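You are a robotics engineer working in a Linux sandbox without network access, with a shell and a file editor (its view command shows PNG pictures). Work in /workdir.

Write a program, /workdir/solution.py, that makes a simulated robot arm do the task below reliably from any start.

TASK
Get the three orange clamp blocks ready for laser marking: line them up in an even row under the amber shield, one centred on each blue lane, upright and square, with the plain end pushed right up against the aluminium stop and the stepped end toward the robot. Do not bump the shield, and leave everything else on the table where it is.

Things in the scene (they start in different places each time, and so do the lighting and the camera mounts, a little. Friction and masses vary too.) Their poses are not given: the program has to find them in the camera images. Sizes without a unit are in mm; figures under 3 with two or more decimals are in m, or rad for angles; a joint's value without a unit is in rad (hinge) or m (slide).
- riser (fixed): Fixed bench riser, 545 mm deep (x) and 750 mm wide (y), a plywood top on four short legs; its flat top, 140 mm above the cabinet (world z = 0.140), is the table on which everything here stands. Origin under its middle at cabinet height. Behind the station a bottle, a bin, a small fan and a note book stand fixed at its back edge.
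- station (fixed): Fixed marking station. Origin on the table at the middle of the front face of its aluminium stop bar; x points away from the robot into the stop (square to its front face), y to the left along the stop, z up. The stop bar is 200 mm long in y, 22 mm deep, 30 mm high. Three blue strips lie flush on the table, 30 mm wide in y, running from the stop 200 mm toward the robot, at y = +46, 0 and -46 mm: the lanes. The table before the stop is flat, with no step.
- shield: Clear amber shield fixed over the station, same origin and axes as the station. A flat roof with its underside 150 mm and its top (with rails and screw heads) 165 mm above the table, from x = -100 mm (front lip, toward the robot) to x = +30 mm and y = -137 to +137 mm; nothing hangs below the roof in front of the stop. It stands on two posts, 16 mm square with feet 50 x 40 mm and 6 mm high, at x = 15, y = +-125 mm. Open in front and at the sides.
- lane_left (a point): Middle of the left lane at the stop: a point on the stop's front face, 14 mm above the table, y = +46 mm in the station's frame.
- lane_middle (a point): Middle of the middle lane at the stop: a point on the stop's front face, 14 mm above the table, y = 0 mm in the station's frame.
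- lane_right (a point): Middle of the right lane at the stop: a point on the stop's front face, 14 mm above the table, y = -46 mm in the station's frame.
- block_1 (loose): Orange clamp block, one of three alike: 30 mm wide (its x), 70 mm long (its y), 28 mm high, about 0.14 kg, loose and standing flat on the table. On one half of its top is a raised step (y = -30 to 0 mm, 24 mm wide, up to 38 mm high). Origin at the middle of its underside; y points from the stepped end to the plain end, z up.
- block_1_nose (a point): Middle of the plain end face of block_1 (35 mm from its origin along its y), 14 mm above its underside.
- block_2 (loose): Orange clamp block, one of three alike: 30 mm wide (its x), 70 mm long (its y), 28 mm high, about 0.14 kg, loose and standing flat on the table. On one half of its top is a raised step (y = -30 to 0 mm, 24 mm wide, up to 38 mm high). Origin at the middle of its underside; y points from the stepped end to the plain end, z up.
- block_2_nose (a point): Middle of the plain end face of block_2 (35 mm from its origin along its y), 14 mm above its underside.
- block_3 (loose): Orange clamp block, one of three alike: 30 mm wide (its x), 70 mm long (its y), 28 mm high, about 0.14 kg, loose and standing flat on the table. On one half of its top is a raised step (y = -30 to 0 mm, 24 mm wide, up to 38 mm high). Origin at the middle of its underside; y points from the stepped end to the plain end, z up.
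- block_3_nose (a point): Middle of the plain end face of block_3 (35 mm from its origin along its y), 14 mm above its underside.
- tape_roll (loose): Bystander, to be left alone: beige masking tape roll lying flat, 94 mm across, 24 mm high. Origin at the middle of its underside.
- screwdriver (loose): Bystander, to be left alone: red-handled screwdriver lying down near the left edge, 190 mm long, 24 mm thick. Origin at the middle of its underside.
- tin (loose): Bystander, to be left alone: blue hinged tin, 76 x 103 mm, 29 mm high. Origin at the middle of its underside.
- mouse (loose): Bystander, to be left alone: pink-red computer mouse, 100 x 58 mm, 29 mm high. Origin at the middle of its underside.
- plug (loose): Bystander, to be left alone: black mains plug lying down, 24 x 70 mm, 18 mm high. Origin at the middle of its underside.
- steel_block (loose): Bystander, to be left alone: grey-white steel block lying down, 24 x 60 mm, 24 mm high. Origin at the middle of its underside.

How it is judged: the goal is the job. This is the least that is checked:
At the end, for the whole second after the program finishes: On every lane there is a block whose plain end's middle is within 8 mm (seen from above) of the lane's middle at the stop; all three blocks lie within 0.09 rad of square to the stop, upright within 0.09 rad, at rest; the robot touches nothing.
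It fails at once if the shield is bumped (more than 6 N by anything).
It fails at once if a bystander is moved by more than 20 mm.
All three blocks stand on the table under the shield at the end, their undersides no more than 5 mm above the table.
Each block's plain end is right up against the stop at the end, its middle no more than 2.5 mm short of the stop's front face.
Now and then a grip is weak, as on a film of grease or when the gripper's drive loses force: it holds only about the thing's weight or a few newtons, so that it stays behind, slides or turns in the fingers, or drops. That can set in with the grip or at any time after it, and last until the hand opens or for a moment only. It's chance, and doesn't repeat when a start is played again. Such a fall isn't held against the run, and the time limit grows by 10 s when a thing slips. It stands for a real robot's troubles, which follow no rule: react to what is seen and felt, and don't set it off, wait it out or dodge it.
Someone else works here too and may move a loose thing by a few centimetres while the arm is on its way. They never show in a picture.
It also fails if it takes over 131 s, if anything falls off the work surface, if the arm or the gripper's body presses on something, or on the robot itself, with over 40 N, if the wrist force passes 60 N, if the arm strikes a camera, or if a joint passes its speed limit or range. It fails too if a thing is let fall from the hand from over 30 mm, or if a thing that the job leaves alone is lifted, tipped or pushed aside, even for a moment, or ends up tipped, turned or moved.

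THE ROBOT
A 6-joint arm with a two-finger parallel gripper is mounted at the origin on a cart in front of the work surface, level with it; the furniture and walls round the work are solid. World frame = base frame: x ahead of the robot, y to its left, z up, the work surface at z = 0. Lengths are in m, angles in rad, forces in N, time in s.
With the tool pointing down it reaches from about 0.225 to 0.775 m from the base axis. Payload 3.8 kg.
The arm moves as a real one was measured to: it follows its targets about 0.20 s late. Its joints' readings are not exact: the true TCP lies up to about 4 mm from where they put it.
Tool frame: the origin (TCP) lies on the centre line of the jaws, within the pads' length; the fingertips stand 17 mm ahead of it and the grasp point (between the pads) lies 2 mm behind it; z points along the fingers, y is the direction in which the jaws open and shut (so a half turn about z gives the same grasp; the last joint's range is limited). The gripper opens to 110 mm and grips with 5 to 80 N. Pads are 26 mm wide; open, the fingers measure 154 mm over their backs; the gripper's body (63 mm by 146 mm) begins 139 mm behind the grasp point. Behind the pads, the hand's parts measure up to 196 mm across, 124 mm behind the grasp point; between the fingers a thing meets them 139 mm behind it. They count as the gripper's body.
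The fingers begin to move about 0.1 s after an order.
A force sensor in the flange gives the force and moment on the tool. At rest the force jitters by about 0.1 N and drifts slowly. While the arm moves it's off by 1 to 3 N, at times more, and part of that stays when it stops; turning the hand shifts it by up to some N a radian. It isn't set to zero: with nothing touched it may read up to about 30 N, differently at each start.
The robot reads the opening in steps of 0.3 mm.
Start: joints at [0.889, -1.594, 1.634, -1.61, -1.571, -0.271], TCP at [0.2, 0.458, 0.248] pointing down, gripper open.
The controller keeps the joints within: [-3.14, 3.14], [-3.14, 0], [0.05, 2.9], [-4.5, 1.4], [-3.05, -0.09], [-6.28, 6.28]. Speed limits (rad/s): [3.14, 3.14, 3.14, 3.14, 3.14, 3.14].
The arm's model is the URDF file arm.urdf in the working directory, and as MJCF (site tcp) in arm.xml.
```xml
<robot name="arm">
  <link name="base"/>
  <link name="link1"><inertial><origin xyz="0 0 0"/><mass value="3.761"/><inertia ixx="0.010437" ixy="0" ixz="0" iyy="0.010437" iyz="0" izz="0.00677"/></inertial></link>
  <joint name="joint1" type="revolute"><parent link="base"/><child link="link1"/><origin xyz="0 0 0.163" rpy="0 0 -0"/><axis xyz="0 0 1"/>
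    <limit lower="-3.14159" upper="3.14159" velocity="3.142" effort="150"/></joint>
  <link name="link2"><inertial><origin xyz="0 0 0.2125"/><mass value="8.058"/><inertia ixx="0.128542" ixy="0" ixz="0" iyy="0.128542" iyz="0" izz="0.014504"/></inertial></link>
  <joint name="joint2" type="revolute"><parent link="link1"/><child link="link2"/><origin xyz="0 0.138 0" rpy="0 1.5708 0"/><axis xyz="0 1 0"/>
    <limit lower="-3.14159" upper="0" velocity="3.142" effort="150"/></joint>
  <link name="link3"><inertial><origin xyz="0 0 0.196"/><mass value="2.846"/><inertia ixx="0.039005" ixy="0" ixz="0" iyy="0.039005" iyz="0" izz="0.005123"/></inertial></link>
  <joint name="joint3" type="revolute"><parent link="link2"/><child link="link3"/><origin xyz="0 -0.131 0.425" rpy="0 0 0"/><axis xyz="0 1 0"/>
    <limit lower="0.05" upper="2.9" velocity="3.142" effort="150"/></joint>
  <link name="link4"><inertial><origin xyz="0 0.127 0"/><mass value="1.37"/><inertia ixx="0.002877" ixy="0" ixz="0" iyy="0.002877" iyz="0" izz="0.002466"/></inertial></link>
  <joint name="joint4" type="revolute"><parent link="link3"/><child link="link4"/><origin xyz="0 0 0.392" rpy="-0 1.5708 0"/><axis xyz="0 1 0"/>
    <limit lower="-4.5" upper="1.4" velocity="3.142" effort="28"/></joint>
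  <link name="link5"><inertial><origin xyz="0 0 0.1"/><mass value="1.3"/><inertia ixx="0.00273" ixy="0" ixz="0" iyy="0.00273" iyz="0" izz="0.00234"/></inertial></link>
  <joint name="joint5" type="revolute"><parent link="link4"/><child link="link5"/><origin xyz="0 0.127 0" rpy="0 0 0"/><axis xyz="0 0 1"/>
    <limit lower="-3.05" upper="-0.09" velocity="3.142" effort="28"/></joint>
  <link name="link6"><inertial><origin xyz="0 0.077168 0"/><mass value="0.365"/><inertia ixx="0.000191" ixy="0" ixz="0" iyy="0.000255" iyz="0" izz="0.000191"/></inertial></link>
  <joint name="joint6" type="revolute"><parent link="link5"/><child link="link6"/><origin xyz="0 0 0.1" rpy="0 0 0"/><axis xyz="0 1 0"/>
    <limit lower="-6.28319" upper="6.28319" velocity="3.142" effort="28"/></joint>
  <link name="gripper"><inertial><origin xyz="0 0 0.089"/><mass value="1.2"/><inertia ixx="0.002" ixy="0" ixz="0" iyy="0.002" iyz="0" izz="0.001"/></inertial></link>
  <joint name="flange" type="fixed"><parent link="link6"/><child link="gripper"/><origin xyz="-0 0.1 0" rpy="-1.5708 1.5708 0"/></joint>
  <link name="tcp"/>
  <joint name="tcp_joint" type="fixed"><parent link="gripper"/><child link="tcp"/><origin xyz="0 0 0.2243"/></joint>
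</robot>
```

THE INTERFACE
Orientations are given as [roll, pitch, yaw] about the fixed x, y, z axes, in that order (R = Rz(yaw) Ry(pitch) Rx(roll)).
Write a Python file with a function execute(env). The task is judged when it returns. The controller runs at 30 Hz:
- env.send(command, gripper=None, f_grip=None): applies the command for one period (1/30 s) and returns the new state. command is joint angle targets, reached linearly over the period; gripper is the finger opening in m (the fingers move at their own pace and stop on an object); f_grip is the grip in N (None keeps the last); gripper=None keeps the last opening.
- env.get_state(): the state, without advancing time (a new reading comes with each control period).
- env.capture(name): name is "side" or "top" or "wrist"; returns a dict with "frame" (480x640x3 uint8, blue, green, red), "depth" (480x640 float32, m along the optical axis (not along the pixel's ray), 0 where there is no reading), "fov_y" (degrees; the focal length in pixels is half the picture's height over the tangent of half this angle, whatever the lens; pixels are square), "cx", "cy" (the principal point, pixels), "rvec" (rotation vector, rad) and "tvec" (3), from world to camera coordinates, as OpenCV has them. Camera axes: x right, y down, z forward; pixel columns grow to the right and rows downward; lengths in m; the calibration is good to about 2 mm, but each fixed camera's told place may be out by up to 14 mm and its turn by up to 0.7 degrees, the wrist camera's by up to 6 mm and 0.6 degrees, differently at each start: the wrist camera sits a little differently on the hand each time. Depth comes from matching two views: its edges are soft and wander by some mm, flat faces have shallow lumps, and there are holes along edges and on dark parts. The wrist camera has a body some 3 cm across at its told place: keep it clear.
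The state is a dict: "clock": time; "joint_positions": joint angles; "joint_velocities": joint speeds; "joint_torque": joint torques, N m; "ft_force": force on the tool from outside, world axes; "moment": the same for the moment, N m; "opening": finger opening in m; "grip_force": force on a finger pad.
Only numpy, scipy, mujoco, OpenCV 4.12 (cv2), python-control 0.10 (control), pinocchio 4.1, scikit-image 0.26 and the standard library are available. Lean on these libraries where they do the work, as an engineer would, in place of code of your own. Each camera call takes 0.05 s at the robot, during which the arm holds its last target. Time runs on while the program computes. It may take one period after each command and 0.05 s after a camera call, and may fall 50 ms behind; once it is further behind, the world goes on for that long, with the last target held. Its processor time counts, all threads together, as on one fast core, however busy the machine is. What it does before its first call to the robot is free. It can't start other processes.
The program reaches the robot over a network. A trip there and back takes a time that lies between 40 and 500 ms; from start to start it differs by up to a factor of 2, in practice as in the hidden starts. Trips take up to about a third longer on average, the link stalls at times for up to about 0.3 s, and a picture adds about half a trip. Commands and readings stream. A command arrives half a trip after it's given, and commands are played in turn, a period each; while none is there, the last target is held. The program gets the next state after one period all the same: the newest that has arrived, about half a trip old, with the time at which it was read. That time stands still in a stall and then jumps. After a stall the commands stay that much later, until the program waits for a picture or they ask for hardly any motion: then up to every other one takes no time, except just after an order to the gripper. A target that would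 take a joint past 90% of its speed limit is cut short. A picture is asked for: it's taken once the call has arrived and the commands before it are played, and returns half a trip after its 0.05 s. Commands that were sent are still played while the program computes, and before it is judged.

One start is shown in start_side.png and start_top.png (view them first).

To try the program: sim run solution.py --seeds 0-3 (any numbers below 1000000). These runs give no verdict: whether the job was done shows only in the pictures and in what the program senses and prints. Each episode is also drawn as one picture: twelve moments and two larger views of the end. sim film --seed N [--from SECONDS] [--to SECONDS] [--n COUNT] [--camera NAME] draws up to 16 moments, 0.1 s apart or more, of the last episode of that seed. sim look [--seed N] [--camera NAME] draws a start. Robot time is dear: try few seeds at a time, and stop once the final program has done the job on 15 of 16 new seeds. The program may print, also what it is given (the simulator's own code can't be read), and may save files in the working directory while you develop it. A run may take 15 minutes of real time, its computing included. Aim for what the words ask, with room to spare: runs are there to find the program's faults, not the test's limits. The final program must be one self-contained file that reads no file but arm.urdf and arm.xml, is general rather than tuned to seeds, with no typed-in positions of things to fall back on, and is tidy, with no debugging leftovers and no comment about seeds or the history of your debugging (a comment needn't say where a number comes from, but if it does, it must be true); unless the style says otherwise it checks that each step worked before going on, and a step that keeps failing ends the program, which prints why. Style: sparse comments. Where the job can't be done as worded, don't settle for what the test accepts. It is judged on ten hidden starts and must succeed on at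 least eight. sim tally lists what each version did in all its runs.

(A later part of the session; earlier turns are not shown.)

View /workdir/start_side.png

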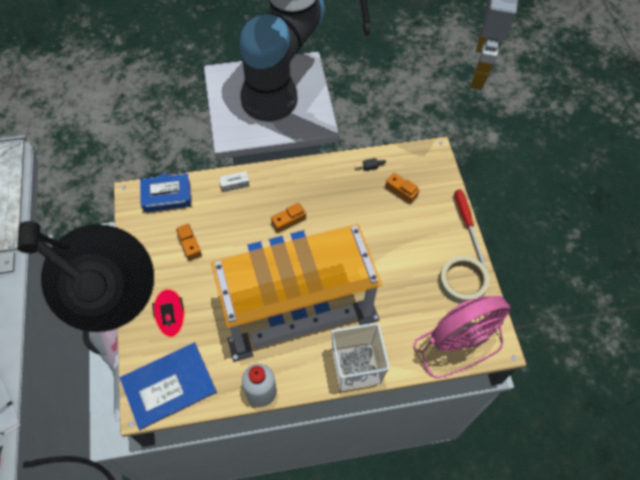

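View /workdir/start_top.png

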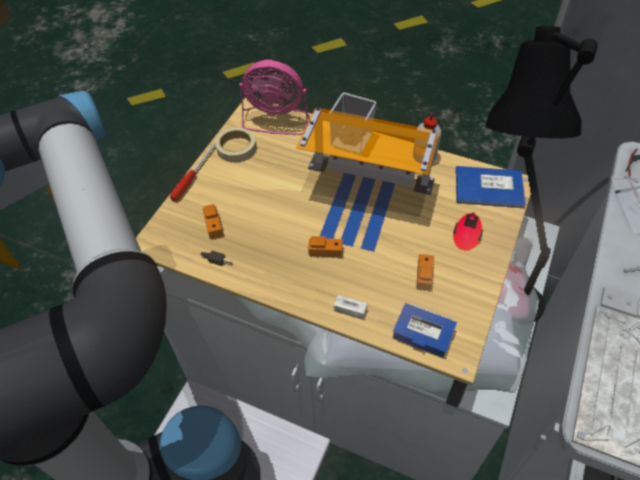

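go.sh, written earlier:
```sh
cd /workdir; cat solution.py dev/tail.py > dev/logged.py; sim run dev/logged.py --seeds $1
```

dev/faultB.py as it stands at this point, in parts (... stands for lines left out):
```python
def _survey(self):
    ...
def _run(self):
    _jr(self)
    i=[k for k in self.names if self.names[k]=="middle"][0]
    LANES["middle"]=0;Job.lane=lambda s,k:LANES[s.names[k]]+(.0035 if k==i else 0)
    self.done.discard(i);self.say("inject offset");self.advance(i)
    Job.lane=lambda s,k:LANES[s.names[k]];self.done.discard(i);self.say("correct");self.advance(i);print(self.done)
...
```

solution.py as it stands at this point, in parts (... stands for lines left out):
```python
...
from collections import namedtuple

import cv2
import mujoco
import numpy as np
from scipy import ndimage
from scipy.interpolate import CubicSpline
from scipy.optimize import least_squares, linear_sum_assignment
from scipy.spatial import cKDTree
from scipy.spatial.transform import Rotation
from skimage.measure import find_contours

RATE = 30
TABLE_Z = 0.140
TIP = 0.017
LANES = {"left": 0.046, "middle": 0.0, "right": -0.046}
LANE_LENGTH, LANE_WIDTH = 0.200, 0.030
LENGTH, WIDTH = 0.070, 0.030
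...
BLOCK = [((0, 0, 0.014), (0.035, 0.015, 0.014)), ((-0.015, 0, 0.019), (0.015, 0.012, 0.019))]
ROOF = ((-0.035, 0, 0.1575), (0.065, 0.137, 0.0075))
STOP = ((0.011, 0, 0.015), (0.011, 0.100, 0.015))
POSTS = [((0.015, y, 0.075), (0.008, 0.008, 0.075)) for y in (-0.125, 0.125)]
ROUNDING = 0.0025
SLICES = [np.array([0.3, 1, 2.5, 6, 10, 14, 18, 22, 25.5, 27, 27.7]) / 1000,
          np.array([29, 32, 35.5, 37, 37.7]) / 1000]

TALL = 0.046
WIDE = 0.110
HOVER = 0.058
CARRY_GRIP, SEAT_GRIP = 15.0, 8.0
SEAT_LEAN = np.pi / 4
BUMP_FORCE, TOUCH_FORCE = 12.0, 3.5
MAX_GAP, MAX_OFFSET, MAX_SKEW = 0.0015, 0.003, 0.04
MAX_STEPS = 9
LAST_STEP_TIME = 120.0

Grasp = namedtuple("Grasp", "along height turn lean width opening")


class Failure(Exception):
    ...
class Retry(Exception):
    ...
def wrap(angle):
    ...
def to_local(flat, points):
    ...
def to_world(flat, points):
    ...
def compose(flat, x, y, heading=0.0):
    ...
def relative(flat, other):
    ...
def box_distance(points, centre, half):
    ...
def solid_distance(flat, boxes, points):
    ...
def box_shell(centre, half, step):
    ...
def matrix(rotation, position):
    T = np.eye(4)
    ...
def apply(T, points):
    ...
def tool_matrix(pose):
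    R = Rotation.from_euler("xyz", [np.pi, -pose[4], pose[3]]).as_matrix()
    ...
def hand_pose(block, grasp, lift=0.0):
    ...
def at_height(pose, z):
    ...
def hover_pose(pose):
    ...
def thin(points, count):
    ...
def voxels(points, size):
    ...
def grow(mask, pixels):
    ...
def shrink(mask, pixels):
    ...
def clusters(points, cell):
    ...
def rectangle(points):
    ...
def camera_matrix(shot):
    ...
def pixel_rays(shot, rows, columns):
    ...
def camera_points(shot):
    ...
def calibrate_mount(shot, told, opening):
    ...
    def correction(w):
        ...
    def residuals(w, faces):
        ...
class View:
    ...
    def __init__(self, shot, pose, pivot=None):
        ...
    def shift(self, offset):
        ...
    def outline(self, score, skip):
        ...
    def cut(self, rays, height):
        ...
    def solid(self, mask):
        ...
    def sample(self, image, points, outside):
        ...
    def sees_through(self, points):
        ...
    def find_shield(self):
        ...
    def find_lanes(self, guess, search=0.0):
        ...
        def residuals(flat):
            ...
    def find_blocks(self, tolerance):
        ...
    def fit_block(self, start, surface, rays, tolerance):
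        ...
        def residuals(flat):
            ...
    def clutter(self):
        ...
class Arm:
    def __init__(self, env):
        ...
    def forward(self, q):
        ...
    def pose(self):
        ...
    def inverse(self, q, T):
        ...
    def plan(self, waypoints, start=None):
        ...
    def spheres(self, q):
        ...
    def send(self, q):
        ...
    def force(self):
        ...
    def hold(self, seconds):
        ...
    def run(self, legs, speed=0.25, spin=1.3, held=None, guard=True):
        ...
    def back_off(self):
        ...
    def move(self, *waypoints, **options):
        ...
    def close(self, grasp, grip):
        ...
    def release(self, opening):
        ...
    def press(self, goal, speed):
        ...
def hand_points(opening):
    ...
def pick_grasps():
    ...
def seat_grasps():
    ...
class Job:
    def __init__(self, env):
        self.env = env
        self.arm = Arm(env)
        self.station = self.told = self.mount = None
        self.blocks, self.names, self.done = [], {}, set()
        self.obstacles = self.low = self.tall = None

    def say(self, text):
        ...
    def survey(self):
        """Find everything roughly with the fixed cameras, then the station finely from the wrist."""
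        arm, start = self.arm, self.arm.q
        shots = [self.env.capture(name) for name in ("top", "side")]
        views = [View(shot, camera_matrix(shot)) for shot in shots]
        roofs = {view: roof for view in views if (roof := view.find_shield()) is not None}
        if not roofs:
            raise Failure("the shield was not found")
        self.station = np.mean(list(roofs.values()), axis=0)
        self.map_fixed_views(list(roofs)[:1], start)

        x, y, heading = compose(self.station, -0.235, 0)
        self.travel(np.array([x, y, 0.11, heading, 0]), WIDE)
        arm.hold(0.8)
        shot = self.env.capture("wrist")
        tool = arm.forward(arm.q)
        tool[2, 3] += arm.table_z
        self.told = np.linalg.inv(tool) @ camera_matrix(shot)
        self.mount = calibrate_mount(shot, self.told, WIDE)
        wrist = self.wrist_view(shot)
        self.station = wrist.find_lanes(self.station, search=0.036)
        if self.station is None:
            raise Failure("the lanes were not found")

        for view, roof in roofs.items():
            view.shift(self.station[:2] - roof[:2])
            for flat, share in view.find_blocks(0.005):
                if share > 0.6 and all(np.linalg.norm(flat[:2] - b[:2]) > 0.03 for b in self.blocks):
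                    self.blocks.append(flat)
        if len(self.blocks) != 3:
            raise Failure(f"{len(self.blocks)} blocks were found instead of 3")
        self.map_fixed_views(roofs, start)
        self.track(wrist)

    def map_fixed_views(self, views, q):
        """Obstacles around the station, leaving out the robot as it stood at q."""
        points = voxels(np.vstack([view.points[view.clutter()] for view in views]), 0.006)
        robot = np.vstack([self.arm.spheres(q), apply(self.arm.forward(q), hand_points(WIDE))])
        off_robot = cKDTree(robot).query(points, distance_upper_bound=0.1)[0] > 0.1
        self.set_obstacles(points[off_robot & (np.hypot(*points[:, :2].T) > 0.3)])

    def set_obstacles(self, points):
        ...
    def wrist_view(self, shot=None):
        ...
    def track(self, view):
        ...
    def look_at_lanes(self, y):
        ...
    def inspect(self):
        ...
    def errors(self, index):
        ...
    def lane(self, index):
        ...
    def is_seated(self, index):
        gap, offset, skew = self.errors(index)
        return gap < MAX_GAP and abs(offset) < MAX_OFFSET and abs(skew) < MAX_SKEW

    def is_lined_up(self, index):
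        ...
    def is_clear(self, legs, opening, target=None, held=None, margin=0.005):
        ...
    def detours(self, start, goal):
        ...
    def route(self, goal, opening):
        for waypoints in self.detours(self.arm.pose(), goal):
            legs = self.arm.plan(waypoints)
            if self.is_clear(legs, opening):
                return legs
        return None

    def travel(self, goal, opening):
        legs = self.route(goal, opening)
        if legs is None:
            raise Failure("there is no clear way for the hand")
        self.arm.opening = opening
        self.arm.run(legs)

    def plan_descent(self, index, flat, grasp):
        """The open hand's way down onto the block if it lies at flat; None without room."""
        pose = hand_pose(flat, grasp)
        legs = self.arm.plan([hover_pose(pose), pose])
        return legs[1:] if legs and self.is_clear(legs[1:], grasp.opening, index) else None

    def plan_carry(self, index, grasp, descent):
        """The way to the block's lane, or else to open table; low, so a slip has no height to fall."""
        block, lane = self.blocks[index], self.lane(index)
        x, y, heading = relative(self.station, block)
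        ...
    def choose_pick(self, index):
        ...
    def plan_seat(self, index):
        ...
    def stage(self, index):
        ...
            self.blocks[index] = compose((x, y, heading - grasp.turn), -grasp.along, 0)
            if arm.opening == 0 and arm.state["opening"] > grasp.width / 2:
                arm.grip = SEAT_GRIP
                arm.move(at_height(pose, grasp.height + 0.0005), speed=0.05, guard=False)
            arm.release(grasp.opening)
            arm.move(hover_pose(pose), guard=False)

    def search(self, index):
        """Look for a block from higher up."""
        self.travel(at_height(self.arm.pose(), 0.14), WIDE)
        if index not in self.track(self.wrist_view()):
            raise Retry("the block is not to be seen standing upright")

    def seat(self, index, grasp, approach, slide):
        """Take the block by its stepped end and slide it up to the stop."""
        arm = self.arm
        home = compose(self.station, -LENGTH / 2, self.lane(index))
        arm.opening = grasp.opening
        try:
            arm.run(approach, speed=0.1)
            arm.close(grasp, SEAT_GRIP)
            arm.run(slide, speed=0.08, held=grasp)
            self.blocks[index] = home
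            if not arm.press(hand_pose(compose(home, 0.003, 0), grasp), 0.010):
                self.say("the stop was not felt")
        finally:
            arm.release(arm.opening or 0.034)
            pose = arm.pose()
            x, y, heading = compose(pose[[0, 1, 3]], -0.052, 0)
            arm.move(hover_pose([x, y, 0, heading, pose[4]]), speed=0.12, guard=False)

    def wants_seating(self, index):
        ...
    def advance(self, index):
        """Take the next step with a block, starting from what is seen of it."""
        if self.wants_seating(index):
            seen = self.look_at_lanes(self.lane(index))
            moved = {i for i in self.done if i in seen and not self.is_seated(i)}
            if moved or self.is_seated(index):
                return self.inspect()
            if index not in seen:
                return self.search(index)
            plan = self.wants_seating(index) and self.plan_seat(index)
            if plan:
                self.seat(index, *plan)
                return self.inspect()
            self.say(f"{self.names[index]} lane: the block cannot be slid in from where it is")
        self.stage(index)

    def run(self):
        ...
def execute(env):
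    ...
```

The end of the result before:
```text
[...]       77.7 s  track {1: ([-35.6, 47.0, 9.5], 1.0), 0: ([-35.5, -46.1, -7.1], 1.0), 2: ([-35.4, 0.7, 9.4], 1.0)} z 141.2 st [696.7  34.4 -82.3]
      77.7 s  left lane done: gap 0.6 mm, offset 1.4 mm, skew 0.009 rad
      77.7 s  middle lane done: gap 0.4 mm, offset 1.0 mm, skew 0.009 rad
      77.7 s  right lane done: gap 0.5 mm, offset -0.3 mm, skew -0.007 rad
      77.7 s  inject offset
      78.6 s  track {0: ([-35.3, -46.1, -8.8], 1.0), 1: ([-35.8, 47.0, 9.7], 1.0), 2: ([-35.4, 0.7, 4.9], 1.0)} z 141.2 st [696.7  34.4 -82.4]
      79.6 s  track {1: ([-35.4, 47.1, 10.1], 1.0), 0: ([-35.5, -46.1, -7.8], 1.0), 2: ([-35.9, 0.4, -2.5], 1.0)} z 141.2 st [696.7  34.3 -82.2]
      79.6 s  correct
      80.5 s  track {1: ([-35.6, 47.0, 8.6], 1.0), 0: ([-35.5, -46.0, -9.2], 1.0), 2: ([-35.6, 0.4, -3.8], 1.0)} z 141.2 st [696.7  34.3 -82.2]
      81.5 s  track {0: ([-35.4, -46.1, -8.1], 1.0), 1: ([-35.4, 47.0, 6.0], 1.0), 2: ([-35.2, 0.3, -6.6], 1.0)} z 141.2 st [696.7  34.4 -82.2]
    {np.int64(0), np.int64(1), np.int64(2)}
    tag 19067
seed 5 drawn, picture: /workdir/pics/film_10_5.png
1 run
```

```bash
cd /workdir; python - <<'E'
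exec(open("dev/ed.py").read())
rep("MAX_GAP, MAX_OFFSET, MAX_SKEW = 0.0015, 0.003, 0.04","MAX_GAP, MAX_UNFELT_GAP, MAX_OFFSET, MAX_SKEW = 0.0015, 0.0005, 0.003, 0.04")
rep("        return gap < MAX_GAP and abs(offset)","        max_gap = MAX_GAP if index in self.felt else MAX_UNFELT_GAP\n        return gap < max_gap and abs(offset)")
rep("self.blocks, self.names, self.done = [], {}, set()","self.blocks, self.names = [], {}\n        self.felt, self.done = set(), set()")
rep('''            if not arm.press(hand_pose(compose(home, 0.003, 0), grasp), 0.010):
                self.say("the stop was not felt")
''','''            if arm.press(hand_pose(compose(home, 0.003, 0), grasp), 0.010):
                self.felt.add(index)
            else:
                self.say(f"{self.names[index]} lane: the stop was not felt")
''')
rep("        arm.opening = grasp.opening\n","        self.felt.discard(index)\n        arm.opening = grasp.opening\n")
rep('''            moved = {i for i in self.done if i in seen and not self.is_seated(i)}
            if moved or self.is_seated(index):
                return self.inspect()
''','''            if any(np.hypot(*self.errors(i)[:2]) > 0.006 for i in self.done):
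                return self.inspect()
''')
save()
E
cat > dev/faultB.py <<'E'

_jr=Job.run
def _run(self):
    _jr(self)
    i=[k for k in self.names if self.names[k]=="middle"][0]
    Job.lane=lambda s,k:LANES[s.names[k]]+(.0045 if k==i else 0)
    self.done.discard(i);self.say("inject offset");self.advance(i)
    Job.lane=lambda s,k:LANES[s.names[k]];self.done.discard(i);self.say("correct");self.advance(i);print(self.done)
Job.run=_run
E
cat solution.py dev/tail.py dev/faultB.py > dev/fb.py; sim run dev/fb.py --seeds 20; sh dev/go.sh 11-13
```

```text
seed 20: ran (82.72 s, 2.04 s of it while the program computed)
  peaks (forces smoothed over 0.04 s; joint_speed as a share of its limit): {'wrist_N': 17.35, 'joint_speed': 0.66}; upsets: ['block_1 was moved 26 mm at 4.1 s']
  printed:
       6.3 s  track {2: ([-242.5, 21.4, 3044.4], 1.0)} z 140.2 st [681.9   4.9  12.6]
       9.9 s  track {2: ([-239.2, 21.0, 3047.3], 1.0)} z 140.0 st [681.9   4.9  12.6]
      18.6 s  track {2: ([-152.7, 0.5, 1.2], 1.0)} z 140.3 st [683.3   4.8  12.4]
      24.8 s  middle lane: the stop was not felt
      27.1 s  track {2: ([-34.9, 0.5, 2.8], 1.0)} z 140.4 st [683.4   4.7  12.3]
      29.8 s  track {1: ([-218.5, 220.3, 1916.0], 1.0)} z 140.3 st [683.4   4.7  12.3]
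      37.9 s  track {1: ([-151.2, 46.0, 2.3], 1.0), 2: ([-35.6, 0.5, -6.1], 1.0)} z 140.4 st [683.6   4.4   9.2]
      45.9 s  track {1: ([-35.5, 46.1, 0.8], 1.0), 2: ([-34.8, -0.1, -22.3], 1.0)} z 140.4 st [683.5   4.7  12. ]
      48.2 s  track {0: ([-217.8, -272.1, -1451.8], 1.0)} z 140.4 st [683.5   4.7  12. ]
      55.9 s  track {0: ([-150.5, -45.5, 0.1], 1.0), 2: ([-35.2, 0.7, -15.1], 1.0)} z 140.3 st [683.2   4.3  11.2]
      63.8 s  track {0: ([-35.5, -46.0, -3.0], 1.0), 1: ([-35.5, 46.1, -1.7], 1.0), 2: ([-35.4, 0.2, 4.8], 1.0)} z 140.4 st [683.5   4.7  11.9]
      63.8 s  left lane done: gap 0.5 mm, offset 0.0 mm, skew -0.002 rad
      63.8 s  middle lane done: gap 0.4 mm, offset 0.4 mm, skew 0.005 rad
      63.8 s  right lane done: gap 0.5 mm, offset -0.1 mm, skew -0.003 rad
      63.8 s  inject offset
      64.8 s  track {0: ([-35.7, -46.1, -3.6], 1.0), 1: ([-35.3, 46.0, 2.3], 1.0), 2: ([-35.0, 0.3, 8.8], 1.0)} z 140.4 st [683.5   4.8  12.6]
      72.2 s  track {0: ([-35.4, -46.3, -5.2], 1.0), 1: ([-35.7, 46.1, -12.3], 1.0), 2: ([-35.2, 4.0, -23.7], 1.0)} z 140.4 st [683.5   4.9  13.5]
      72.2 s  correct
      73.2 s  track {0: ([-35.7, -46.2, -3.6], 1.0), 1: ([-35.6, 46.2, -10.6], 1.0), 2: ([-35.2, 3.8, -27.8], 1.0)} z 140.4 st [683.5   4.9  13.6]
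      80.7 s  track {0: ([-35.6, -46.1, -2.8], 1.0), 1: ([-35.8, 46.3, -8.9], 1.0), 2: ([-35.2, 0.7, 0.5], 1.0)} z 140.4 st [683.5   4.8  12.7]
    {np.int64(0), np.int64(1), np.int64(2)}
    tag 20214
seed 20 drawn, picture: /workdir/pics/film_11_20.png
1 run
seed 11: ran (63.46 s, 1.96 s of it while the program computed)
  peaks (forces smoothed over 0.04 s; joint_speed as a share of its limit): {'wrist_N': 18.23, 'joint_speed': 0.66}
  printed:
       3.7 s  track {1: ([-205.5, -22.4, 2011.2], 1.0)} z 138.7 st [ 678.2    8.4 -185.9]
       6.5 s  track {1: ([-203.6, -24.0, 2000.4], 1.0)} z 139.0 st [ 678.2    8.4 -185.9]
      14.3 s  track {1: ([-153.3, 0.3, -0.0], 1.0)} z 139.4 st [ 680.1    7.7 -185.8]
      22.1 s  track {1: ([-34.4, 0.5, 9.1], 1.0)} z 139.5 st [ 679.9    7.8 -185.5]
      24.3 s  track {2: ([-283.2, 210.5, 266.3], 1.0)} z 139.1 st [ 679.9    7.8 -185.5]
      31.7 s  track {2: ([-150.6, 46.4, 2.8], 1.0), 1: ([-34.3, 0.4, 4.1], 1.0)} z 139.5 st [ 680.     7.5 -185.7]
      39.4 s  track {2: ([-34.5, 46.4, -2.7], 1.0), 1: ([-34.3, 0.6, 4.4], 1.0)} z 139.5 st [ 679.8    7.7 -185.7]
      43.8 s  track {0: ([-135.5, -297.2, -2137.1], 1.0)} z 139.3 st [ 679.8    7.7 -185.7]
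      43.8 s  carry legs 4 z 0.018
      53.5 s  track {0: ([-150.5, -46.3, 3.5], 1.0), 1: ([-34.6, 1.0, -1.0], 1.0)} z 139.5 st [ 679.8    7.9 -186.5]
      61.5 s  track {2: ([-34.6, 46.4, -3.0], 1.0), 0: ([-34.3, -45.6, 4.0], 1.0), 1: ([-34.5, 0.5, 4.0], 1.0)} z 139.6 st [ 679.8    7.9 -185.7]
      61.5 s  left lane done: gap -0.4 mm, offset 0.3 mm, skew -0.003 rad
      61.5 s  middle lane done: gap -0.5 mm, offset 0.6 mm, skew 0.004 rad
      61.5 s  right lane done: gap -0.7 mm, offset 0.5 mm, skew 0.004 rad
    tag 19730
seed 12: ran (61.03 s, 1.38 s of it while the program computed)
  peaks (forces smoothed over 0.04 s; joint_speed as a share of its limit): {'wrist_N': 19.08, 'joint_speed': 0.65}
  printed:
       3.9 s  track {2: ([-246.8, 155.6, -2275.6], 1.0), 1: ([-210.0, -25.6, -164.9], 1.0)} z 140.6 st [ 680.9   46.7 -124.4]
       5.7 s  track {1: ([-209.6, -25.8, -161.2], 1.0)} z 140.5 st [ 680.9   46.7 -124.4]
      12.5 s  track {1: ([-151.9, 0.5, -4.7], 1.0)} z 140.8 st [ 682.6   46.2 -124.4]
      20.5 s  track {1: ([-34.9, 0.9, 9.9], 1.0)} z 140.8 st [ 682.7   46.2 -124.5]
      24.0 s  track {2: ([-245.6, 157.4, -2289.4], 1.0)} z 140.6 st [ 682.7   46.2 -124.5]
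      31.7 s  track {2: ([-151.2, 45.9, -2.1], 1.0), 1: ([-35.5, 0.5, -5.0], 1.0)} z 140.9 st [ 682.8   46.4 -124.9]
      40.0 s  track {2: ([-35.3, 47.1, 9.9], 1.0), 1: ([-35.1, 0.7, 6.3], 1.0)} z 140.9 st [ 682.8   46.3 -123.7]
      42.5 s  track {0: ([-187.5, -333.5, 384.4], 1.0)} z 140.6 st [ 682.8   46.3 -123.7]
      50.8 s  track {0: ([-150.2, -45.5, 0.1], 1.0), 1: ([-35.3, 1.5, 5.7], 1.0)} z 140.7 st [ 682.6   45.8 -125.1]
      59.0 s  track {0: ([-35.3, -45.8, -9.0], 1.0), 2: ([-35.6, 47.1, 9.4], 1.0), 1: ([-35.2, 0.7, -1.5], 1.0)} z 140.9 st [ 682.8   46.2 -124.7]
      59.0 s  left lane done: gap 0.6 mm, offset 1.5 mm, skew 0.009 rad
      59.0 s  middle lane done: gap 0.2 mm, offset 0.6 mm, skew -0.001 rad
      59.0 s  right lane done: gap 0.3 mm, offset -0.1 mm, skew -0.009 rad
    tag 21165
seed 13: ran (66.05 s, 1.47 s of it while the program computed)
  peaks (forces smoothed over 0.04 s; joint_speed as a share of its limit): {'wrist_N': 18.11, 'joint_speed': 0.65}; upsets: ['block_1 was moved 32 mm at 2.0 s']
  printed:
       4.1 s  track {2: ([-296.5, 174.9, -3021.1], 1.0), 1: ([-227.2, -0.7, 2066.0], 1.0)} z 140.6 st [696.4  38.7 -92.9]
       6.8 s  track {1: ([-224.8, -2.8, 2067.1], 1.0)} z 140.4 st [696.4  38.7 -92.9]
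      15.1 s  track {1: ([-152.4, 0.4, -4.4], 1.0)} z 140.6 st [697.7  38.4 -92.7]
      23.3 s  track {1: ([-35.4, 1.0, 13.7], 1.0)} z 140.7 st [697.9  38.4 -92.2]
      27.9 s  track {2: ([-294.2, 175.9, -3029.1], 1.0)} z 140.3 st [697.9  38.4 -92.2]
      36.4 s  track {2: ([-151.3, 46.0, 0.3], 1.0), 1: ([-35.1, 0.4, -7.8], 1.0)} z 140.8 st [698.1  38.5 -93. ]
      44.8 s  track {2: ([-35.2, 46.9, 11.8], 1.0), 1: ([-35.1, 1.0, 16.0], 1.0)} z 140.7 st [698.   38.4 -92.4]
      47.3 s  track {0: ([-216.1, -309.9, -478.6], 1.0)} z 140.5 st [698.   38.4 -92.4]
      55.5 s  track {0: ([-149.7, -45.5, 0.9], 1.0), 1: ([-35.5, 1.4, 6.3], 1.0)} z 140.5 st [697.7  37.8 -94.3]
      63.9 s  track {2: ([-35.2, 47.0, 7.2], 1.0), 0: ([-35.2, -46.0, -8.6], 1.0), 1: ([-35.2, 0.6, -0.5], 1.0)} z 140.7 st [698.   38.3 -92.8]
      63.9 s  left lane done: gap 0.2 mm, offset 1.2 mm, skew 0.007 rad
      63.9 s  middle lane done: gap 0.2 mm, offset 0.6 mm, skew -0.001 rad
      63.9 s  right lane done: gap 0.2 mm, offset -0.3 mm, skew -0.009 rad
    tag 19595
seed 11 drawn, picture: /workdir/pics/film_14_11.png
seed 12 drawn, picture: /workdir/pics/film_14_12.png
seed 13 drawn, picture: /workdir/pics/film_14_13.png
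3 run
```

```bash
cd /workdir; python - <<'E'
exec(open("dev/ed.py").read())
between("    def travel(self","    def plan_descent",'''    def travel(self, goal, opening):
        """Set the fingers on the way, or on arrival if there is no room for that."""
        for under_way in (opening, self.arm.opening):
            legs = self.route(goal, under_way)
            if legs and self.is_clear([tuple(part[-2:] for part in legs[-1])], opening):
                self.arm.opening = under_way
                self.arm.run(legs)
                self.arm.opening = opening
                return
        raise Failure("there is no clear way for the hand")

''')
between("    def search(self","    def seat(self",'''    def search(self, index):
        """Look for a block from higher up, first where it was last."""
        last = np.clip(relative(self.station, self.blocks[index])[1], -0.2, 0.2)
        for y in (last, 0, 0.16, -0.16):
            if index in self.track(self.look_down(y)):
                return
        if index not in self.look_at_lanes(0):
            raise Failure(f"the block for the {self.names[index]} lane is nowhere to be seen standing upright")

''')
rep('''        x, y, heading = compose(self.station, -0.235, 0)
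        self.travel(np.array([x, y, 0.11, heading, 0]), WIDE)
        arm.hold(0.8)
        shot = self.env.capture("wrist")
        tool = arm.forward(arm.q)
''','''        self.travel(self.outlook(0), WIDE)
        arm.hold(0.8)
        shot = self.env.capture("wrist")
        tool = arm.forward(self.env.get_state()["joint_positions"])
''')
rep("            if index in self.track(self.look_down(y)):","            self.travel(self.outlook(y), WIDE)\n            if index in self.track(self.wrist_view()):")
rep('''    def map_fixed_views(''','''    def outlook(self, y):
        """A hand pose that overlooks the table in front of the shield."""
        x, y, heading = compose(self.station, -0.235, y)
        return np.array([x, y, 0.11, heading, 0])

    def map_fixed_views(''')
rep('''            for flat, share in view.find_blocks(0.005):
                if share > 0.6 and all(np.linalg.norm(flat[:2] - b[:2]) > 0.03 for b in self.blocks):
                    self.blocks.append(flat)
        if len(self.blocks) != 3:
            raise Failure(f"{len(self.blocks)} blocks were found instead of 3")
''','''        for view, tolerance in [*((view, 0.005) for view in roofs), (wrist, 0.002)]:
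            if len(self.blocks) < len(LANES):
                self.blocks += [flat for flat, share in view.find_blocks(tolerance) if share > 0.5
                                and all(np.linalg.norm(flat[:2] - known[:2]) > 0.05 for known in self.blocks)]
        if len(self.blocks) != len(LANES):
            raise Failure(f"{len(self.blocks)} blocks were found instead of {len(LANES)}")
''')
rep("from scipy.optimize import least_squares, linear_sum_assignment","from scipy.optimize import least_squares, linear_sum_assignment")
save()
E
cat solution.py; for t in 19730 21165 19595; do python dev/replay.py $t 0 2>&1| tail -2; done; python -m pyflakes solution.py
```

```text
"""Line up three clamp blocks against the stop under the shield.

Each block is picked from above and set down on its lane in front of the shield, then taken
by its stepped end with the hand leaning back and slid up to the stop. The light grip slips
before the contact force can grow large.

Heights are measured from the table top. A flat pose is (x, y, heading); a block heads toward
its plain end. A hand pose is (x, y, z, heading, lean) of the point between the fingertips.
"""
from collections import namedtuple

import cv2
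import mujoco
import numpy as np
from scipy import ndimage
from scipy.interpolate import CubicSpline
from scipy.optimize import least_squares, linear_sum_assignment
from scipy.spatial import cKDTree
from scipy.spatial.transform import Rotation
from skimage.measure import find_contours

RATE = 30
TABLE_Z = 0.140
TIP = 0.017
LANES = {"left": 0.046, "middle": 0.0, "right": -0.046}
LANE_LENGTH, LANE_WIDTH = 0.200, 0.030
LENGTH, WIDTH = 0.070, 0.030
# Boxes are (centre, half size).
BLOCK = [((0, 0, 0.014), (0.035, 0.015, 0.014)), ((-0.015, 0, 0.019), (0.015, 0.012, 0.019))]
ROOF = ((-0.035, 0, 0.1575), (0.065, 0.137, 0.0075))
STOP = ((0.011, 0, 0.015), (0.011, 0.100, 0.015))
POSTS = [((0.015, y, 0.075), (0.008, 0.008, 0.075)) for y in (-0.125, 0.125)]
ROUNDING = 0.0025
SLICES = [np.array([0.3, 1, 2.5, 6, 10, 14, 18, 22, 25.5, 27, 27.7]) / 1000,
          np.array([29, 32, 35.5, 37, 37.7]) / 1000]

TALL = 0.046
WIDE = 0.110
HOVER = 0.058
CARRY_GRIP, SEAT_GRIP = 15.0, 8.0
SEAT_LEAN = np.pi / 4
BUMP_FORCE, TOUCH_FORCE = 12.0, 3.5
MAX_GAP, MAX_UNFELT_GAP, MAX_OFFSET, MAX_SKEW = 0.0015, 0.0005, 0.003, 0.04
MAX_STEPS = 9
LAST_STEP_TIME = 120.0

Grasp = namedtuple("Grasp", "along height turn lean width opening")


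class Failure(Exception):
    """The job cannot go on."""


class Retry(Exception):
    """A step did not work out and may be tried again."""


# ---------------------------------------------------------------- geometry

def wrap(angle):
    return (angle + np.pi) % (2 * np.pi) - np.pi


def to_local(flat, points):
    c, s = np.cos(flat[2]), np.sin(flat[2])
    out = np.array(points, float)
    x, y = out[..., 0] - flat[0], out[..., 1] - flat[1]
    out[..., 0], out[..., 1] = c * x + s * y, c * y - s * x
    return out


def to_world(flat, points):
    c, s = np.cos(flat[2]), np.sin(flat[2])
    out = np.array(points, float)
    x, y = out[..., 0].copy(), out[..., 1].copy()
    out[..., 0], out[..., 1] = flat[0] + c * x - s * y, flat[1] + s * x + c * y
    return out


def compose(flat, x, y, heading=0.0):
    return np.array([*to_world(flat, (x, y)), flat[2] + heading])


def relative(flat, other):
    return np.array([*to_local(flat, other[:2]), wrap(other[2] - flat[2])])


def box_distance(points, centre, half):
    d = np.abs(points - centre) - half
    return np.linalg.norm(np.maximum(d, 0), axis=-1) + np.minimum(d.max(-1), 0)


def solid_distance(flat, boxes, points):
    local = to_local(flat, points)
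    return np.min([box_distance(local, *box) for box in boxes], axis=0)


def box_shell(centre, half, step):
    axes = [np.linspace(-h, h, int(np.ceil(2 * h / step)) + 1) for h in half]
    grid = np.stack(np.meshgrid(*axes), -1).reshape(-1, 3)
    return grid[np.isclose(np.abs(grid), half).any(1)] + centre


def matrix(rotation, position):
    T = np.eye(4)
    T[:3, :3], T[:3, 3] = rotation, position
    return T


def apply(T, points):
    return points @ T[:3, :3].T + T[:3, 3]


def tool_matrix(pose):
    R = Rotation.from_euler("xyz", [np.pi, -pose[4], pose[3]]).as_matrix()
    return matrix(R, pose[:3] - TIP * R[:, 2])


def hand_pose(block, grasp, lift=0.0):
    x, y, heading = compose(block, grasp.along, 0, grasp.turn)
    return np.array([x, y, grasp.height + lift, heading, grasp.lean])


def at_height(pose, z):
    return np.array([pose[0], pose[1], z, pose[3], pose[4]])


def hover_pose(pose):
    return at_height(pose, HOVER + 0.013 * abs(np.sin(pose[4])))


def thin(points, count):
    return points[::max(1, len(points) // count)]


def voxels(points, size):
    cells = np.floor(points / size).astype(np.int64)
    return points[np.unique(cells @ [1 << 40, 1 << 20, 1], return_index=True)[1]]


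def grow(mask, pixels):
    return cv2.dilate(mask.astype(np.uint8), np.ones((2 * pixels + 1,) * 2, np.uint8)) > 0


def shrink(mask, pixels):
    return ~grow(~mask, pixels)


def clusters(points, cell):
    """Split points into groups that hang together seen from above, largest first."""
    if not len(points):
        return []
    index = ((points[:, :2] - points[:, :2].min(0)) / cell).astype(int)
    grid = np.zeros(index.max(0) + 1, int)
    np.add.at(grid, tuple(index.T), 1)
    labels, count = ndimage.label(grid > 0.15 * np.median(grid[grid > 0]))
    label = labels[tuple(index.T)]
    return sorted((points[label == i + 1] for i in range(count)), key=len, reverse=True)


def rectangle(points):
    """Centre, heading of the long side, length and width of the points' footprint."""
    centre, size, angle = cv2.minAreaRect(np.float32(points[:, :2] * 1000))
    heading = np.radians(angle) + (np.pi / 2 if size[1] > size[0] else 0)
    return np.array(centre) / 1000, heading, max(size) / 1000, min(size) / 1000


# ---------------------------------------------------------------- vision

def camera_matrix(shot):
    return np.linalg.inv(matrix(cv2.Rodrigues(np.asarray(shot["rvec"], float))[0], shot["tvec"]))


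def pixel_rays(shot, rows, columns):
    focal = shot["depth"].shape[0] / 2 / np.tan(np.radians(shot["fov_y"]) / 2)
    return np.stack([(columns - shot["cx"]) / focal, (rows - shot["cy"]) / focal,
                     np.ones(np.shape(rows))], -1)


def camera_points(shot):
    return pixel_rays(shot, *np.indices(shot["depth"].shape)) * shot["depth"][..., None]


def calibrate_mount(shot, told, opening):
    """The wrist camera's pose on the tool, from the flat faces of the open fingers."""
    near = (shot["depth"] > 0) & (shot["depth"] < 0.235)
    solid = cv2.morphologyEx(near.astype(np.uint8), cv2.MORPH_CLOSE, np.ones((3, 3)))
    points = apply(told, thin(camera_points(shot)[near & shrink(solid > 0, 3)], 12000))
    side, root = -0.013, -0.104

    def correction(w):
        return matrix(Rotation.from_rotvec(w[3:]).as_matrix(), w[:3])

    def residuals(w, faces):
        inner, flank, end = (apply(correction(w), face) for face in faces)
        return np.r_[np.abs(inner[:, 1]) - opening / 2, flank[:, 0] - side, end[:, 2] - root]

    w = np.zeros(6)
    for gate in (0.009, 0.005, 0.003, 0.002):
        x, y, z = apply(correction(w), points).T
        out = np.abs(y) - opening / 2
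        shaft = (z > root + 0.006 + gate) & (z < -0.005)
        faces = [points[shaft & (abs(out) < gate) & (abs(x) < 0.012 - gate)],
                 points[shaft & (abs(x - side) < gate) & (out > gate + 0.002) & (out < 0.028)],
                 points[(abs(z - root) < gate) & (abs(x + 0.002) < 0.008) & (abs(out - 0.006) < 0.003)]]
        w = least_squares(residuals, w, args=(faces,), loss="soft_l1", f_scale=0.0005, max_nfev=8).x
    if min(map(len, faces)) < 50 or np.linalg.norm(w[:3]) > 0.015:
        raise Failure("the wrist camera could not be calibrated on the fingers")
    return correction(w) @ told


class View:
    """A picture, levelled on the table top by turning it about the pivot."""

    def __init__(self, shot, pose, pivot=None):
        self.shot = shot
        self.valid = shot["depth"] > 0
        local = camera_points(shot)
        sample = apply(pose, local[::5, ::5][self.valid[::5, ::5]])
        sample = sample[abs(sample[:, 2] - TABLE_Z) < 0.04]
        if len(sample) < 300:
            raise Failure("the table is not in the picture")
        pivot = sample.mean(0) if pivot is None else pivot
        design = np.c_[sample[:, :2] - pivot[:2], np.ones(len(sample))]
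        plane = np.array([0, 0, np.median(sample[:, 2])])
        for gate in (0.010, 0.006, 0.004, 0.003):
            flat = abs(design @ plane - sample[:, 2]) < gate
            plane = np.linalg.lstsq(design[flat], sample[flat, 2], rcond=None)[0]
        self.table_z = plane[2]
        level = Rotation.from_rotvec([-plane[1], plane[0], 0]).as_matrix()
        self.pose = matrix(level, pivot - level @ pivot - [0, 0, self.table_z]) @ pose
        self.points = apply(self.pose, local)
        self.height = np.where(self.valid, self.points[..., 2], -1)
        self.hidden = grow(self.solid(self.height > TALL), 6)

        b, g, r = cv2.split(cv2.GaussianBlur(shot["frame"].astype(np.float32) + 2, (0, 0), 0.7))
        redness = np.log(r / g)
        wood = np.percentile(redness[::3, ::3][abs(self.height[::3, ::3]) < 0.004], 90)
        self.orange = np.minimum(redness - wood - 0.14, np.log(g / b) - 0.7 * redness)
        self.blue = b - 1.35 * r

    def shift(self, offset):
        self.pose[:2, 3] += offset
        self.points[..., :2] += offset

    def outline(self, score, skip):
        """Rays through the edge of score > 0, scaled to a unit drop."""
        lines = [line for line in find_contours(score, 0) if len(line) > 15]
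        pixels = np.vstack(lines or [np.zeros((0, 2))])
        pixels = pixels[~skip[tuple(np.round(pixels).astype(int).T)]]
        rays = pixel_rays(self.shot, *pixels.T) @ self.pose[:3, :3].T
        rays = rays[rays[:, 2] < -0.1]
        return rays / -rays[:, 2:]

    def cut(self, rays, height):
        eye = self.pose[:3, 3]
        return eye[:2] + rays[..., :2] * (eye[2] - height)

    def solid(self, mask):
        """The mask without specks and threads; holes in the depth do not break it up."""
        return mask & grow(shrink(mask | ~self.valid, 1) & mask, 1)

    def sample(self, image, points, outside):
        """The image's values where the points appear, and the points' depths."""
        local = apply(np.linalg.inv(self.pose), points)
        corner, diagonal = pixel_rays(self.shot, np.arange(2), np.arange(2))[:, :2]
        pixels = (local[:, :2] / np.maximum(local[:, 2:], 0.001) - corner) / (diagonal - corner)
        return ndimage.map_coordinates(image, pixels.T[::-1], order=0, cval=outside), local[:, 2]

    def sees_through(self, points):
        nearest = cv2.erode(np.where(self.valid, self.shot["depth"], 9), np.ones((5, 5), np.uint8))
        reading, depth = self.sample(np.where(self.valid, nearest, 0), points, 0)
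        return (depth > 0.1) & (reading > depth + 0.005)

    def find_shield(self):
        """The station's rough pose, from the roof."""
        for group in clusters(self.points[abs(self.height - 0.157) < 0.014], 0.008)[:8]:
            centre, heading, length, width = rectangle(group)
            if abs(length - 0.274) < 0.04 and abs(width - 0.130) < 0.04:
                heading = wrap(2 * heading + np.pi) / 2
                return compose([*centre, heading], -ROOF[0][0], 0)
        return None

    def find_lanes(self, guess, search=0.0):
        """The station's pose, from the edges of the blue strips."""
        edge = self.cut(self.outline(self.blue, self.hidden | grow(self.orange > 0, 4)), 0)
        edge = thin(edge[box_distance(to_local(guess, edge), (-0.1, 0), (0.1, 0.061)) < 0.01 + search], 600)
        if len(edge) < 100:
            return None

        def residuals(flat):
            local = to_local(flat, edge)
            return np.min([box_distance(local, (-LANE_LENGTH / 2, y), (LANE_LENGTH / 2, LANE_WIDTH / 2))
                           for y in LANES.values()], axis=0)

        shifts = np.arange(-search, search + 0.001, 0.004)
        starts = [compose(guess, 0, y) for y in shifts]
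        flat = min(starts, key=lambda s: np.minimum(abs(residuals(s)), 0.008).sum())
        for scale in (0.004, 0.0007):
            flat = least_squares(residuals, flat, loss="cauchy", f_scale=scale, x_scale=[1, 1, 10]).x
        return flat if np.mean(abs(residuals(flat)) < 0.002) > 0.7 else None

    def find_blocks(self, tolerance):
        """Poses of the upright blocks in the picture, each with the share of it in view."""
        raised = (self.orange > 0) & ~self.hidden & (self.height > 0.016)
        rays = self.outline(self.orange, self.hidden)
        found = []
        for group in clusters(self.points[raised], 0.004)[:6]:
            centre, heading, length, width = rectangle(group)
            if not (0.025 < length < 0.095 and 0.012 < width < 0.055):
                continue
            close = np.min([np.linalg.norm(self.cut(rays, z)[:, None] - thin(group, 60)[:, :2], axis=-1).min(1)
                            for z in (0, 0.015, 0.03)], axis=0) < 0.010
            if close.sum() < 20:
                continue
            turns = (0, np.pi) if length > 0.05 else np.arange(4) * np.pi / 2
            fits = [self.fit_block([*centre, heading + turn], thin(group, 120), thin(rays[close], 100), tolerance)
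                    for turn in turns]
            flat, _, inliers = min(fits, key=lambda fit: fit[1])
            if inliers > 0.75:
                top = box_shell((0, 0, 0.03), (0.032, 0.013, 0), 0.008)
                found.append((flat, self.sample(~self.hidden, to_world(flat, top), 0)[0].mean()))
        return found

    def fit_block(self, start, surface, rays, tolerance):
        """Fit the block's shape to depth points and to the rays that graze its silhouette."""
        slices = []
        for (centre, half), heights in zip(BLOCK, SLICES):
            inset = np.maximum(abs(heights - centre[2]) - (half[2] - ROUNDING), 0)
            slices.append((self.cut(rays, heights[:, None, None]), centre[:2], np.subtract(half[:2], ROUNDING),
                           np.sqrt(ROUNDING ** 2 - inset[:, None] ** 2)))

        def residuals(flat):
            graze = np.vstack([box_distance(to_local(flat, cuts), centre, half) - radius
                               for cuts, centre, half, radius in slices]).min(0)
            return np.r_[graze, 0.6 * solid_distance(flat, BLOCK, surface)]

        fit = least_squares(residuals, start, loss="soft_l1", f_scale=tolerance / 3,
                            x_scale=[1, 1, 30], ftol=1e-3, gtol=None, max_nfev=15)
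        return fit.x, fit.cost, np.mean(abs(fit.fun) < tolerance)

    def clutter(self):
        """Pixels on things that stand above the table, without blocks and smeared depth edges."""
        depth = self.shot["depth"]
        kernel = np.ones((3, 3), np.uint8)
        jump = cv2.dilate(depth, kernel) - cv2.erode(np.where(self.valid, depth, 9), kernel)
        tall = (self.height > 2 * TALL) & (jump < 0.015 * depth)
        blocks = grow(shrink(self.orange > 0, 2), 8)
        low = (self.height > 0.004 + 0.007 * depth) & ~self.hidden & ~blocks
        return self.solid(tall) | self.solid(low)


# ---------------------------------------------------------------- arm

class Arm:
    def __init__(self, env):
        self.model = mujoco.MjModel.from_xml_path("arm.xml")
        self.data = mujoco.MjData(self.model)
        self.env = env
        self.state = env.get_state()
        self.q = np.array(self.state["joint_positions"], float)
< truncated lines 362-584 >
... 0.3)])

    def set_obstacles(self, points):
        """The station and the blocks have models of their own, so their points are left out."""
        local = to_local(self.station, points)
        keep = (box_distance(local, (-0.17, 0, 0.3), (0.28, 0.65, 0.35)) < 0)
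        keep &= box_distance(local, *STOP) > 0.02
        keep &= (local[:, 2] < TALL) | (box_distance(local, (-0.035, 0, 0.08), (0.065, 0.137, 0.085)) > 0.05)
        for block in self.blocks:
            keep &= solid_distance(block, BLOCK, points) > 0.005
        self.obstacles = points[keep]
        is_low = self.obstacles[:, 2] < TALL
        self.low, self.tall = cKDTree(self.obstacles[is_low]), cKDTree(self.obstacles[~is_low])

    def wrist_view(self, shot=None):
        if shot is None:
            self.arm.hold(0.27)
            shot = self.env.capture("wrist")
        tool = camera_matrix(shot) @ np.linalg.inv(self.told)
        view = View(shot, tool @ self.mount, tool[:3, 3])
        self.arm.table_z = view.table_z
        return view

    def track(self, view):
        """Update the blocks and obstacles in view; returns the share seen of each block."""
        found = [(flat, share) for flat, share in view.find_blocks(0.002) if share > 0.45]
        distance = np.array([[np.linalg.norm(flat[:2] - block[:2]) for block in self.blocks]
                             for flat, _ in found]).reshape(-1, len(self.blocks))
        shares = {}
        for row, index in zip(*linear_sum_assignment(np.sqrt(distance))):
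            flat, shares[index] = found[row]
            if shares[index] > 0.8 or distance[row, index] > 0.005:
                self.blocks[index] = flat
        fresh = view.points[view.clutter() & ~view.hidden]
        self.set_obstacles(voxels(np.vstack([fresh, self.obstacles[~view.sees_through(self.obstacles)]]), 0.005))
        return shares

    def look_at_lanes(self, y):
        """Look under the shield along the line y; returns the share seen of each block."""
        x, y, heading = compose(self.station, -0.140, y)
        self.travel(hover_pose([x, y, 0, heading, SEAT_LEAN]), WIDE)
        view = self.wrist_view()
        station = view.find_lanes(self.station, search=0.004)
        if station is None:
            raise Retry("the lanes are not in view")
        self.station = station
        return self.track(view)

    def inspect(self):
        """Find out which blocks are in place."""
        seen = self.look_at_lanes(0)
        self.done = {index for index in seen if self.is_seated(index)}

    def errors(self, index):
        """A block's gap to the stop, offset from its lane and skew."""
        x, y, skew = relative(self.station, compose(self.blocks[index], LENGTH / 2, 0))
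        return -x, y - self.lane(index), skew

    def lane(self, index):
        return LANES[self.names[index]]

    def is_seated(self, index):
        gap, offset, skew = self.errors(index)
        max_gap = MAX_GAP if index in self.felt else MAX_UNFELT_GAP
        return gap < max_gap and abs(offset) < MAX_OFFSET and abs(skew) < MAX_SKEW

    def is_lined_up(self, index):
        gap, offset, skew = self.errors(index)
        return gap < 0.16 and abs(offset) < 0.025 and abs(skew) < 0.3

    # ---- planning

    def is_clear(self, legs, opening, target=None, held=None, margin=0.005):
        """Whether the hand, and a held block, keep away from everything but the target block."""
        if legs is None:
            return False
        shape = hand_points(opening)
        if held:
            block = to_local((held.along, 0, held.turn), box_shell((0, 0, 0.016), (0.035, 0.015, 0.016), 0.011))
            grip = tool_matrix(np.array([0, 0, held.height, 0, held.lean]))
            shape = np.vstack([shape, apply(np.linalg.inv(grip), block)])
        for poses, joints in legs:
            points = np.vstack([apply(self.arm.forward(q), shape) for q in joints[1:]])
            links = np.vstack([self.arm.spheres(q) for q in joints[1:]])
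            low = points[points[:, 2] < 0.055]
            others = [block for i, block in enumerate(self.blocks) if i != target]
            if (solid_distance(self.station, [ROOF] + POSTS, points).min() < 0.015
                    or solid_distance(self.station, [ROOF], links).min() < 0.075
                    or any((solid_distance(block, BLOCK, low) < margin).any() for block in others)
                    or self.low.query(low, distance_upper_bound=0.01)[0].min(initial=1) < margin
                    or self.tall.query(points, distance_upper_bound=0.02)[0].min() < 0.015
                    or self.tall.query(links, distance_upper_bound=0.08)[0].min() < 0.075):
                return False
        return True

    def detours(self, start, goal):
        """Lists of waypoints from start to goal, the direct one first."""
        yield [goal]
        for back in (0.03, 0.06, 0.1):
            step = np.r_[to_world((0, 0, self.station[2]), (-back, 0)), 0, 0, 0]
            yield [goal + step, goal]
            yield [start + step, goal]
            yield [start + step, goal + step, goal]
        hub, leave, enter = (compose(self.station, -0.24, y)[:2]
                             for y in (0, *to_local(self.station, [start[:2], goal[:2]])[:, 1]))
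        turn = [np.r_[hub, start[2:]], np.r_[hub, goal[2:]]]
        yield [*turn, goal]
        yield [np.r_[leave, start[2:]], *turn, np.r_[enter, goal[2:]], goal]

    def route(self, goal, opening):
        for waypoints in self.detours(self.arm.pose(), goal):
            legs = self.arm.plan(waypoints)
            if self.is_clear(legs, opening):
                return legs
        return None

    def travel(self, goal, opening):
        """Set the fingers on the way, or on arrival if there is no room for that."""
        for under_way in (opening, self.arm.opening):
            legs = self.route(goal, under_way)
            if legs and self.is_clear([tuple(part[-2:] for part in legs[-1])], opening):
                self.arm.opening = under_way
                self.arm.run(legs)
                self.arm.opening = opening
                return
        raise Failure("there is no clear way for the hand")

    def plan_descent(self, index, flat, grasp):
        """The open hand's way down onto the block if it lies at flat; None without room."""
        pose = hand_pose(flat, grasp)
        legs = self.arm.plan([hover_pose(pose), pose])
        return legs[1:] if legs and self.is_clear(legs[1:], grasp.opening, index) else None

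    def plan_carry(self, index, grasp, descent):
        """The way to the block's lane, or else to open table; low, so a slip has no height to fall."""
        block, lane = self.blocks[index], self.lane(index)
        x, y, heading = relative(self.station, block)
        spots = [(back, lane, 0) for back in (-0.152, -0.168, -0.184, -0.215)]
        spots += [(back, y, heading) for back in (-0.21, -0.24) if back < x - 0.02]
        spots = [compose(self.station, *spot) for spot in spots]
        spots = [spot for spot in spots if self.plan_descent(index, spot, grasp) and all(
            np.linalg.norm(spot[:2] - other[:2]) > 0.06 for i, other in enumerate(self.blocks) if i != index)]
        for lift in (0.010, 0.050):
            for spot in spots[:2]:
                start, goal = hand_pose(block, grasp, lift), hand_pose(spot, grasp, lift)
                for waypoints in self.detours(start, goal):
                    legs = self.arm.plan([start] + waypoints, descent[-1])
                    if legs and self.is_clear(legs[1:], grasp.width, index, grasp, margin=0.006):
                        return legs
        return None

    def choose_pick(self, index):
        """The best grasp from above that can be reached and carried out, or None."""
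        for grasp in pick_grasps():
            descent = self.plan_descent(index, self.blocks[index], grasp)
            if descent and self.route(descent[0][0][0], grasp.opening) and self.plan_carry(index, grasp, descent):
                return grasp
        return None

    def plan_seat(self, index):
        """A leaning grasp, the way to it and the way to just short of the stop; None without room."""
        block, lane = self.blocks[index], self.lane(index)
        x, y, heading = relative(self.station, block)
        if x < -0.2 or abs(y) > 0.12 or abs(heading) > 0.8:
            return None
        goal = (-LENGTH / 2 - 0.005, lane, 0)
        ways = [[goal]] if x < -0.11 else []
        for back in (min(x, -0.045), min(x, -0.125)):
            drawn = compose((x, y, heading), (back - x) / np.cos(heading), 0)
            ways.append([drawn, (back, lane, 0), goal])
        for grasp in seat_grasps():
            pose = hand_pose(block, grasp)
            behind = hand_pose(compose(block, -0.02, 0), grasp, 0.02)
            approach = self.arm.plan([hover_pose(pose), pose] if x < -0.11 else [hover_pose(behind), behind, pose]
                                     if x < -0.08 else [behind, pose])
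            if not self.is_clear(approach, grasp.opening, index, margin=0.0015):
                continue
            for way in ways:
                slide = self.arm.plan([hand_pose(compose(self.station, *flat), grasp, 0.001) for flat in way],
                                      approach[-1])
                if self.is_clear(slide, grasp.width, index, grasp, margin=0.001):
                    return grasp, approach, slide
        return None

    # ---- doing

    def stage(self, index):
        """Pick the block from above and set it down in front of the shield."""
        arm = self.arm
        for _ in range(4):
            grasp = self.choose_pick(index)
            if grasp is None:
                raise Retry("there is no room to pick the block")
            self.travel(hover_pose(hand_pose(self.blocks[index], grasp)), grasp.opening)
            share = self.track(self.wrist_view()).get(index, 0)
            if not share:
                self.search(index)
                continue
            pose = hand_pose(self.blocks[index], grasp)
            error = pose - arm.pose()
            shift = np.hypot(*error[:2]) + 0.04 * abs(wrap(error[3]))
            if share > 0.7 and shift < 0.6 * (grasp.opening - grasp.width) / 2:
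                descent = arm.plan([pose])
                carry = self.is_clear(descent, grasp.opening, index) and self.plan_carry(index, grasp, descent)
                if carry:
                    break
        else:
            raise Retry("the hand could not be lined up over the block")

        try:
            arm.run(descent, speed=0.08)
            arm.close(grasp, CARRY_GRIP)
            arm.run(carry, speed=0.12, held=grasp)
        finally:
            x, y, _, heading, _ = pose = arm.pose()
            self.blocks[index] = compose((x, y, heading - grasp.turn), -grasp.along, 0)
            if arm.opening == 0 and arm.state["opening"] > grasp.width / 2:
                arm.grip = SEAT_GRIP
                arm.move(at_height(pose, grasp.height + 0.0005), speed=0.05, guard=False)
            arm.release(grasp.opening)
            arm.move(hover_pose(pose), guard=False)

    def search(self, index):
        """Look for a block from higher up, first where it was last."""
        last = np.clip(relative(self.station, self.blocks[index])[1], -0.2, 0.2)
        for y in (last, 0, 0.16, -0.16):
            self.travel(self.outlook(y), WIDE)
            if index in self.track(self.wrist_view()):
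                return
        if index not in self.look_at_lanes(0):
            raise Failure(f"the block for the {self.names[index]} lane is nowhere to be seen standing upright")

    def seat(self, index, grasp, approach, slide):
        """Take the block by its stepped end and slide it up to the stop."""
        arm = self.arm
        home = compose(self.station, -LENGTH / 2, self.lane(index))
        self.felt.discard(index)
        arm.opening = grasp.opening
        try:
            arm.run(approach, speed=0.1)
            arm.close(grasp, SEAT_GRIP)
            arm.run(slide, speed=0.08, held=grasp)
            self.blocks[index] = home
            if arm.press(hand_pose(compose(home, 0.003, 0), grasp), 0.010):
                self.felt.add(index)
            else:
                self.say(f"{self.names[index]} lane: the stop was not felt")
        finally:
            arm.release(arm.opening or 0.034)
            pose = arm.pose()
            x, y, heading = compose(pose[[0, 1, 3]], -0.052, 0)
            arm.move(hover_pose([x, y, 0, heading, pose[4]]), speed=0.12, guard=False)

    def wants_seating(self, index):
        return self.is_lined_up(index) or self.choose_pick(index) is None

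    def advance(self, index):
        """Take the next step with a block, starting from what is seen of it."""
        if self.wants_seating(index):
            seen = self.look_at_lanes(self.lane(index))
            if any(np.hypot(*self.errors(i)[:2]) > 0.006 for i in self.done):
                return self.inspect()
            if index not in seen:
                return self.search(index)
            plan = self.wants_seating(index) and self.plan_seat(index)
            if plan:
                self.seat(index, *plan)
                return self.inspect()
            self.say(f"{self.names[index]} lane: the block cannot be slid in from where it is")
        self.stage(index)

    def run(self):
        self.survey()
        spots = [relative(self.station, block) for block in self.blocks]
        self.names = dict(zip(sorted(range(3), key=lambda i: -spots[i][1]), LANES))
        order = sorted(self.names, key=lambda i: np.hypot(spots[i][0] + 0.1, spots[i][1]))
        steps = dict.fromkeys(order, 0)
        while len(self.done) < len(order):
            index = next(i for i in order if i not in self.done)
            steps[index] += 1
            if steps[index] > MAX_STEPS:
                raise Failure(f"the block for the {self.names[index]} lane is not in place after {MAX_STEPS} steps")
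            if self.arm.state["clock"] > LAST_STEP_TIME:
                raise Failure("there is no time for another step")
            try:
                self.advance(index)
            except Retry as reason:
                self.say(f"{self.names[index]} lane: {reason}")
        for index, name in self.names.items():
            gap, offset, skew = self.errors(index)
            self.say(f"{name} lane done: gap {gap * 1000:.1f} mm, offset {offset * 1000:.1f} mm, skew {skew:.3f} rad")


def execute(env):
    job = Job(env)
    try:
        job.run()
    except (Failure, Retry) as reason:
        job.say(f"stopped: {reason}")
  55.2 s  middle lane done: gap -0.5 mm, offset 0.6 mm, skew 0.004 rad
  55.2 s  right lane done: gap -0.7 mm, offset 0.5 mm, skew 0.004 rad
  48.9 s  right lane: the stop was not felt
end
  54.9 s  middle lane done: gap 0.2 mm, offset 0.6 mm, skew -0.001 rad
  54.9 s  right lane done: gap 0.2 mm, offset -0.3 mm, skew -0.009 rad
```

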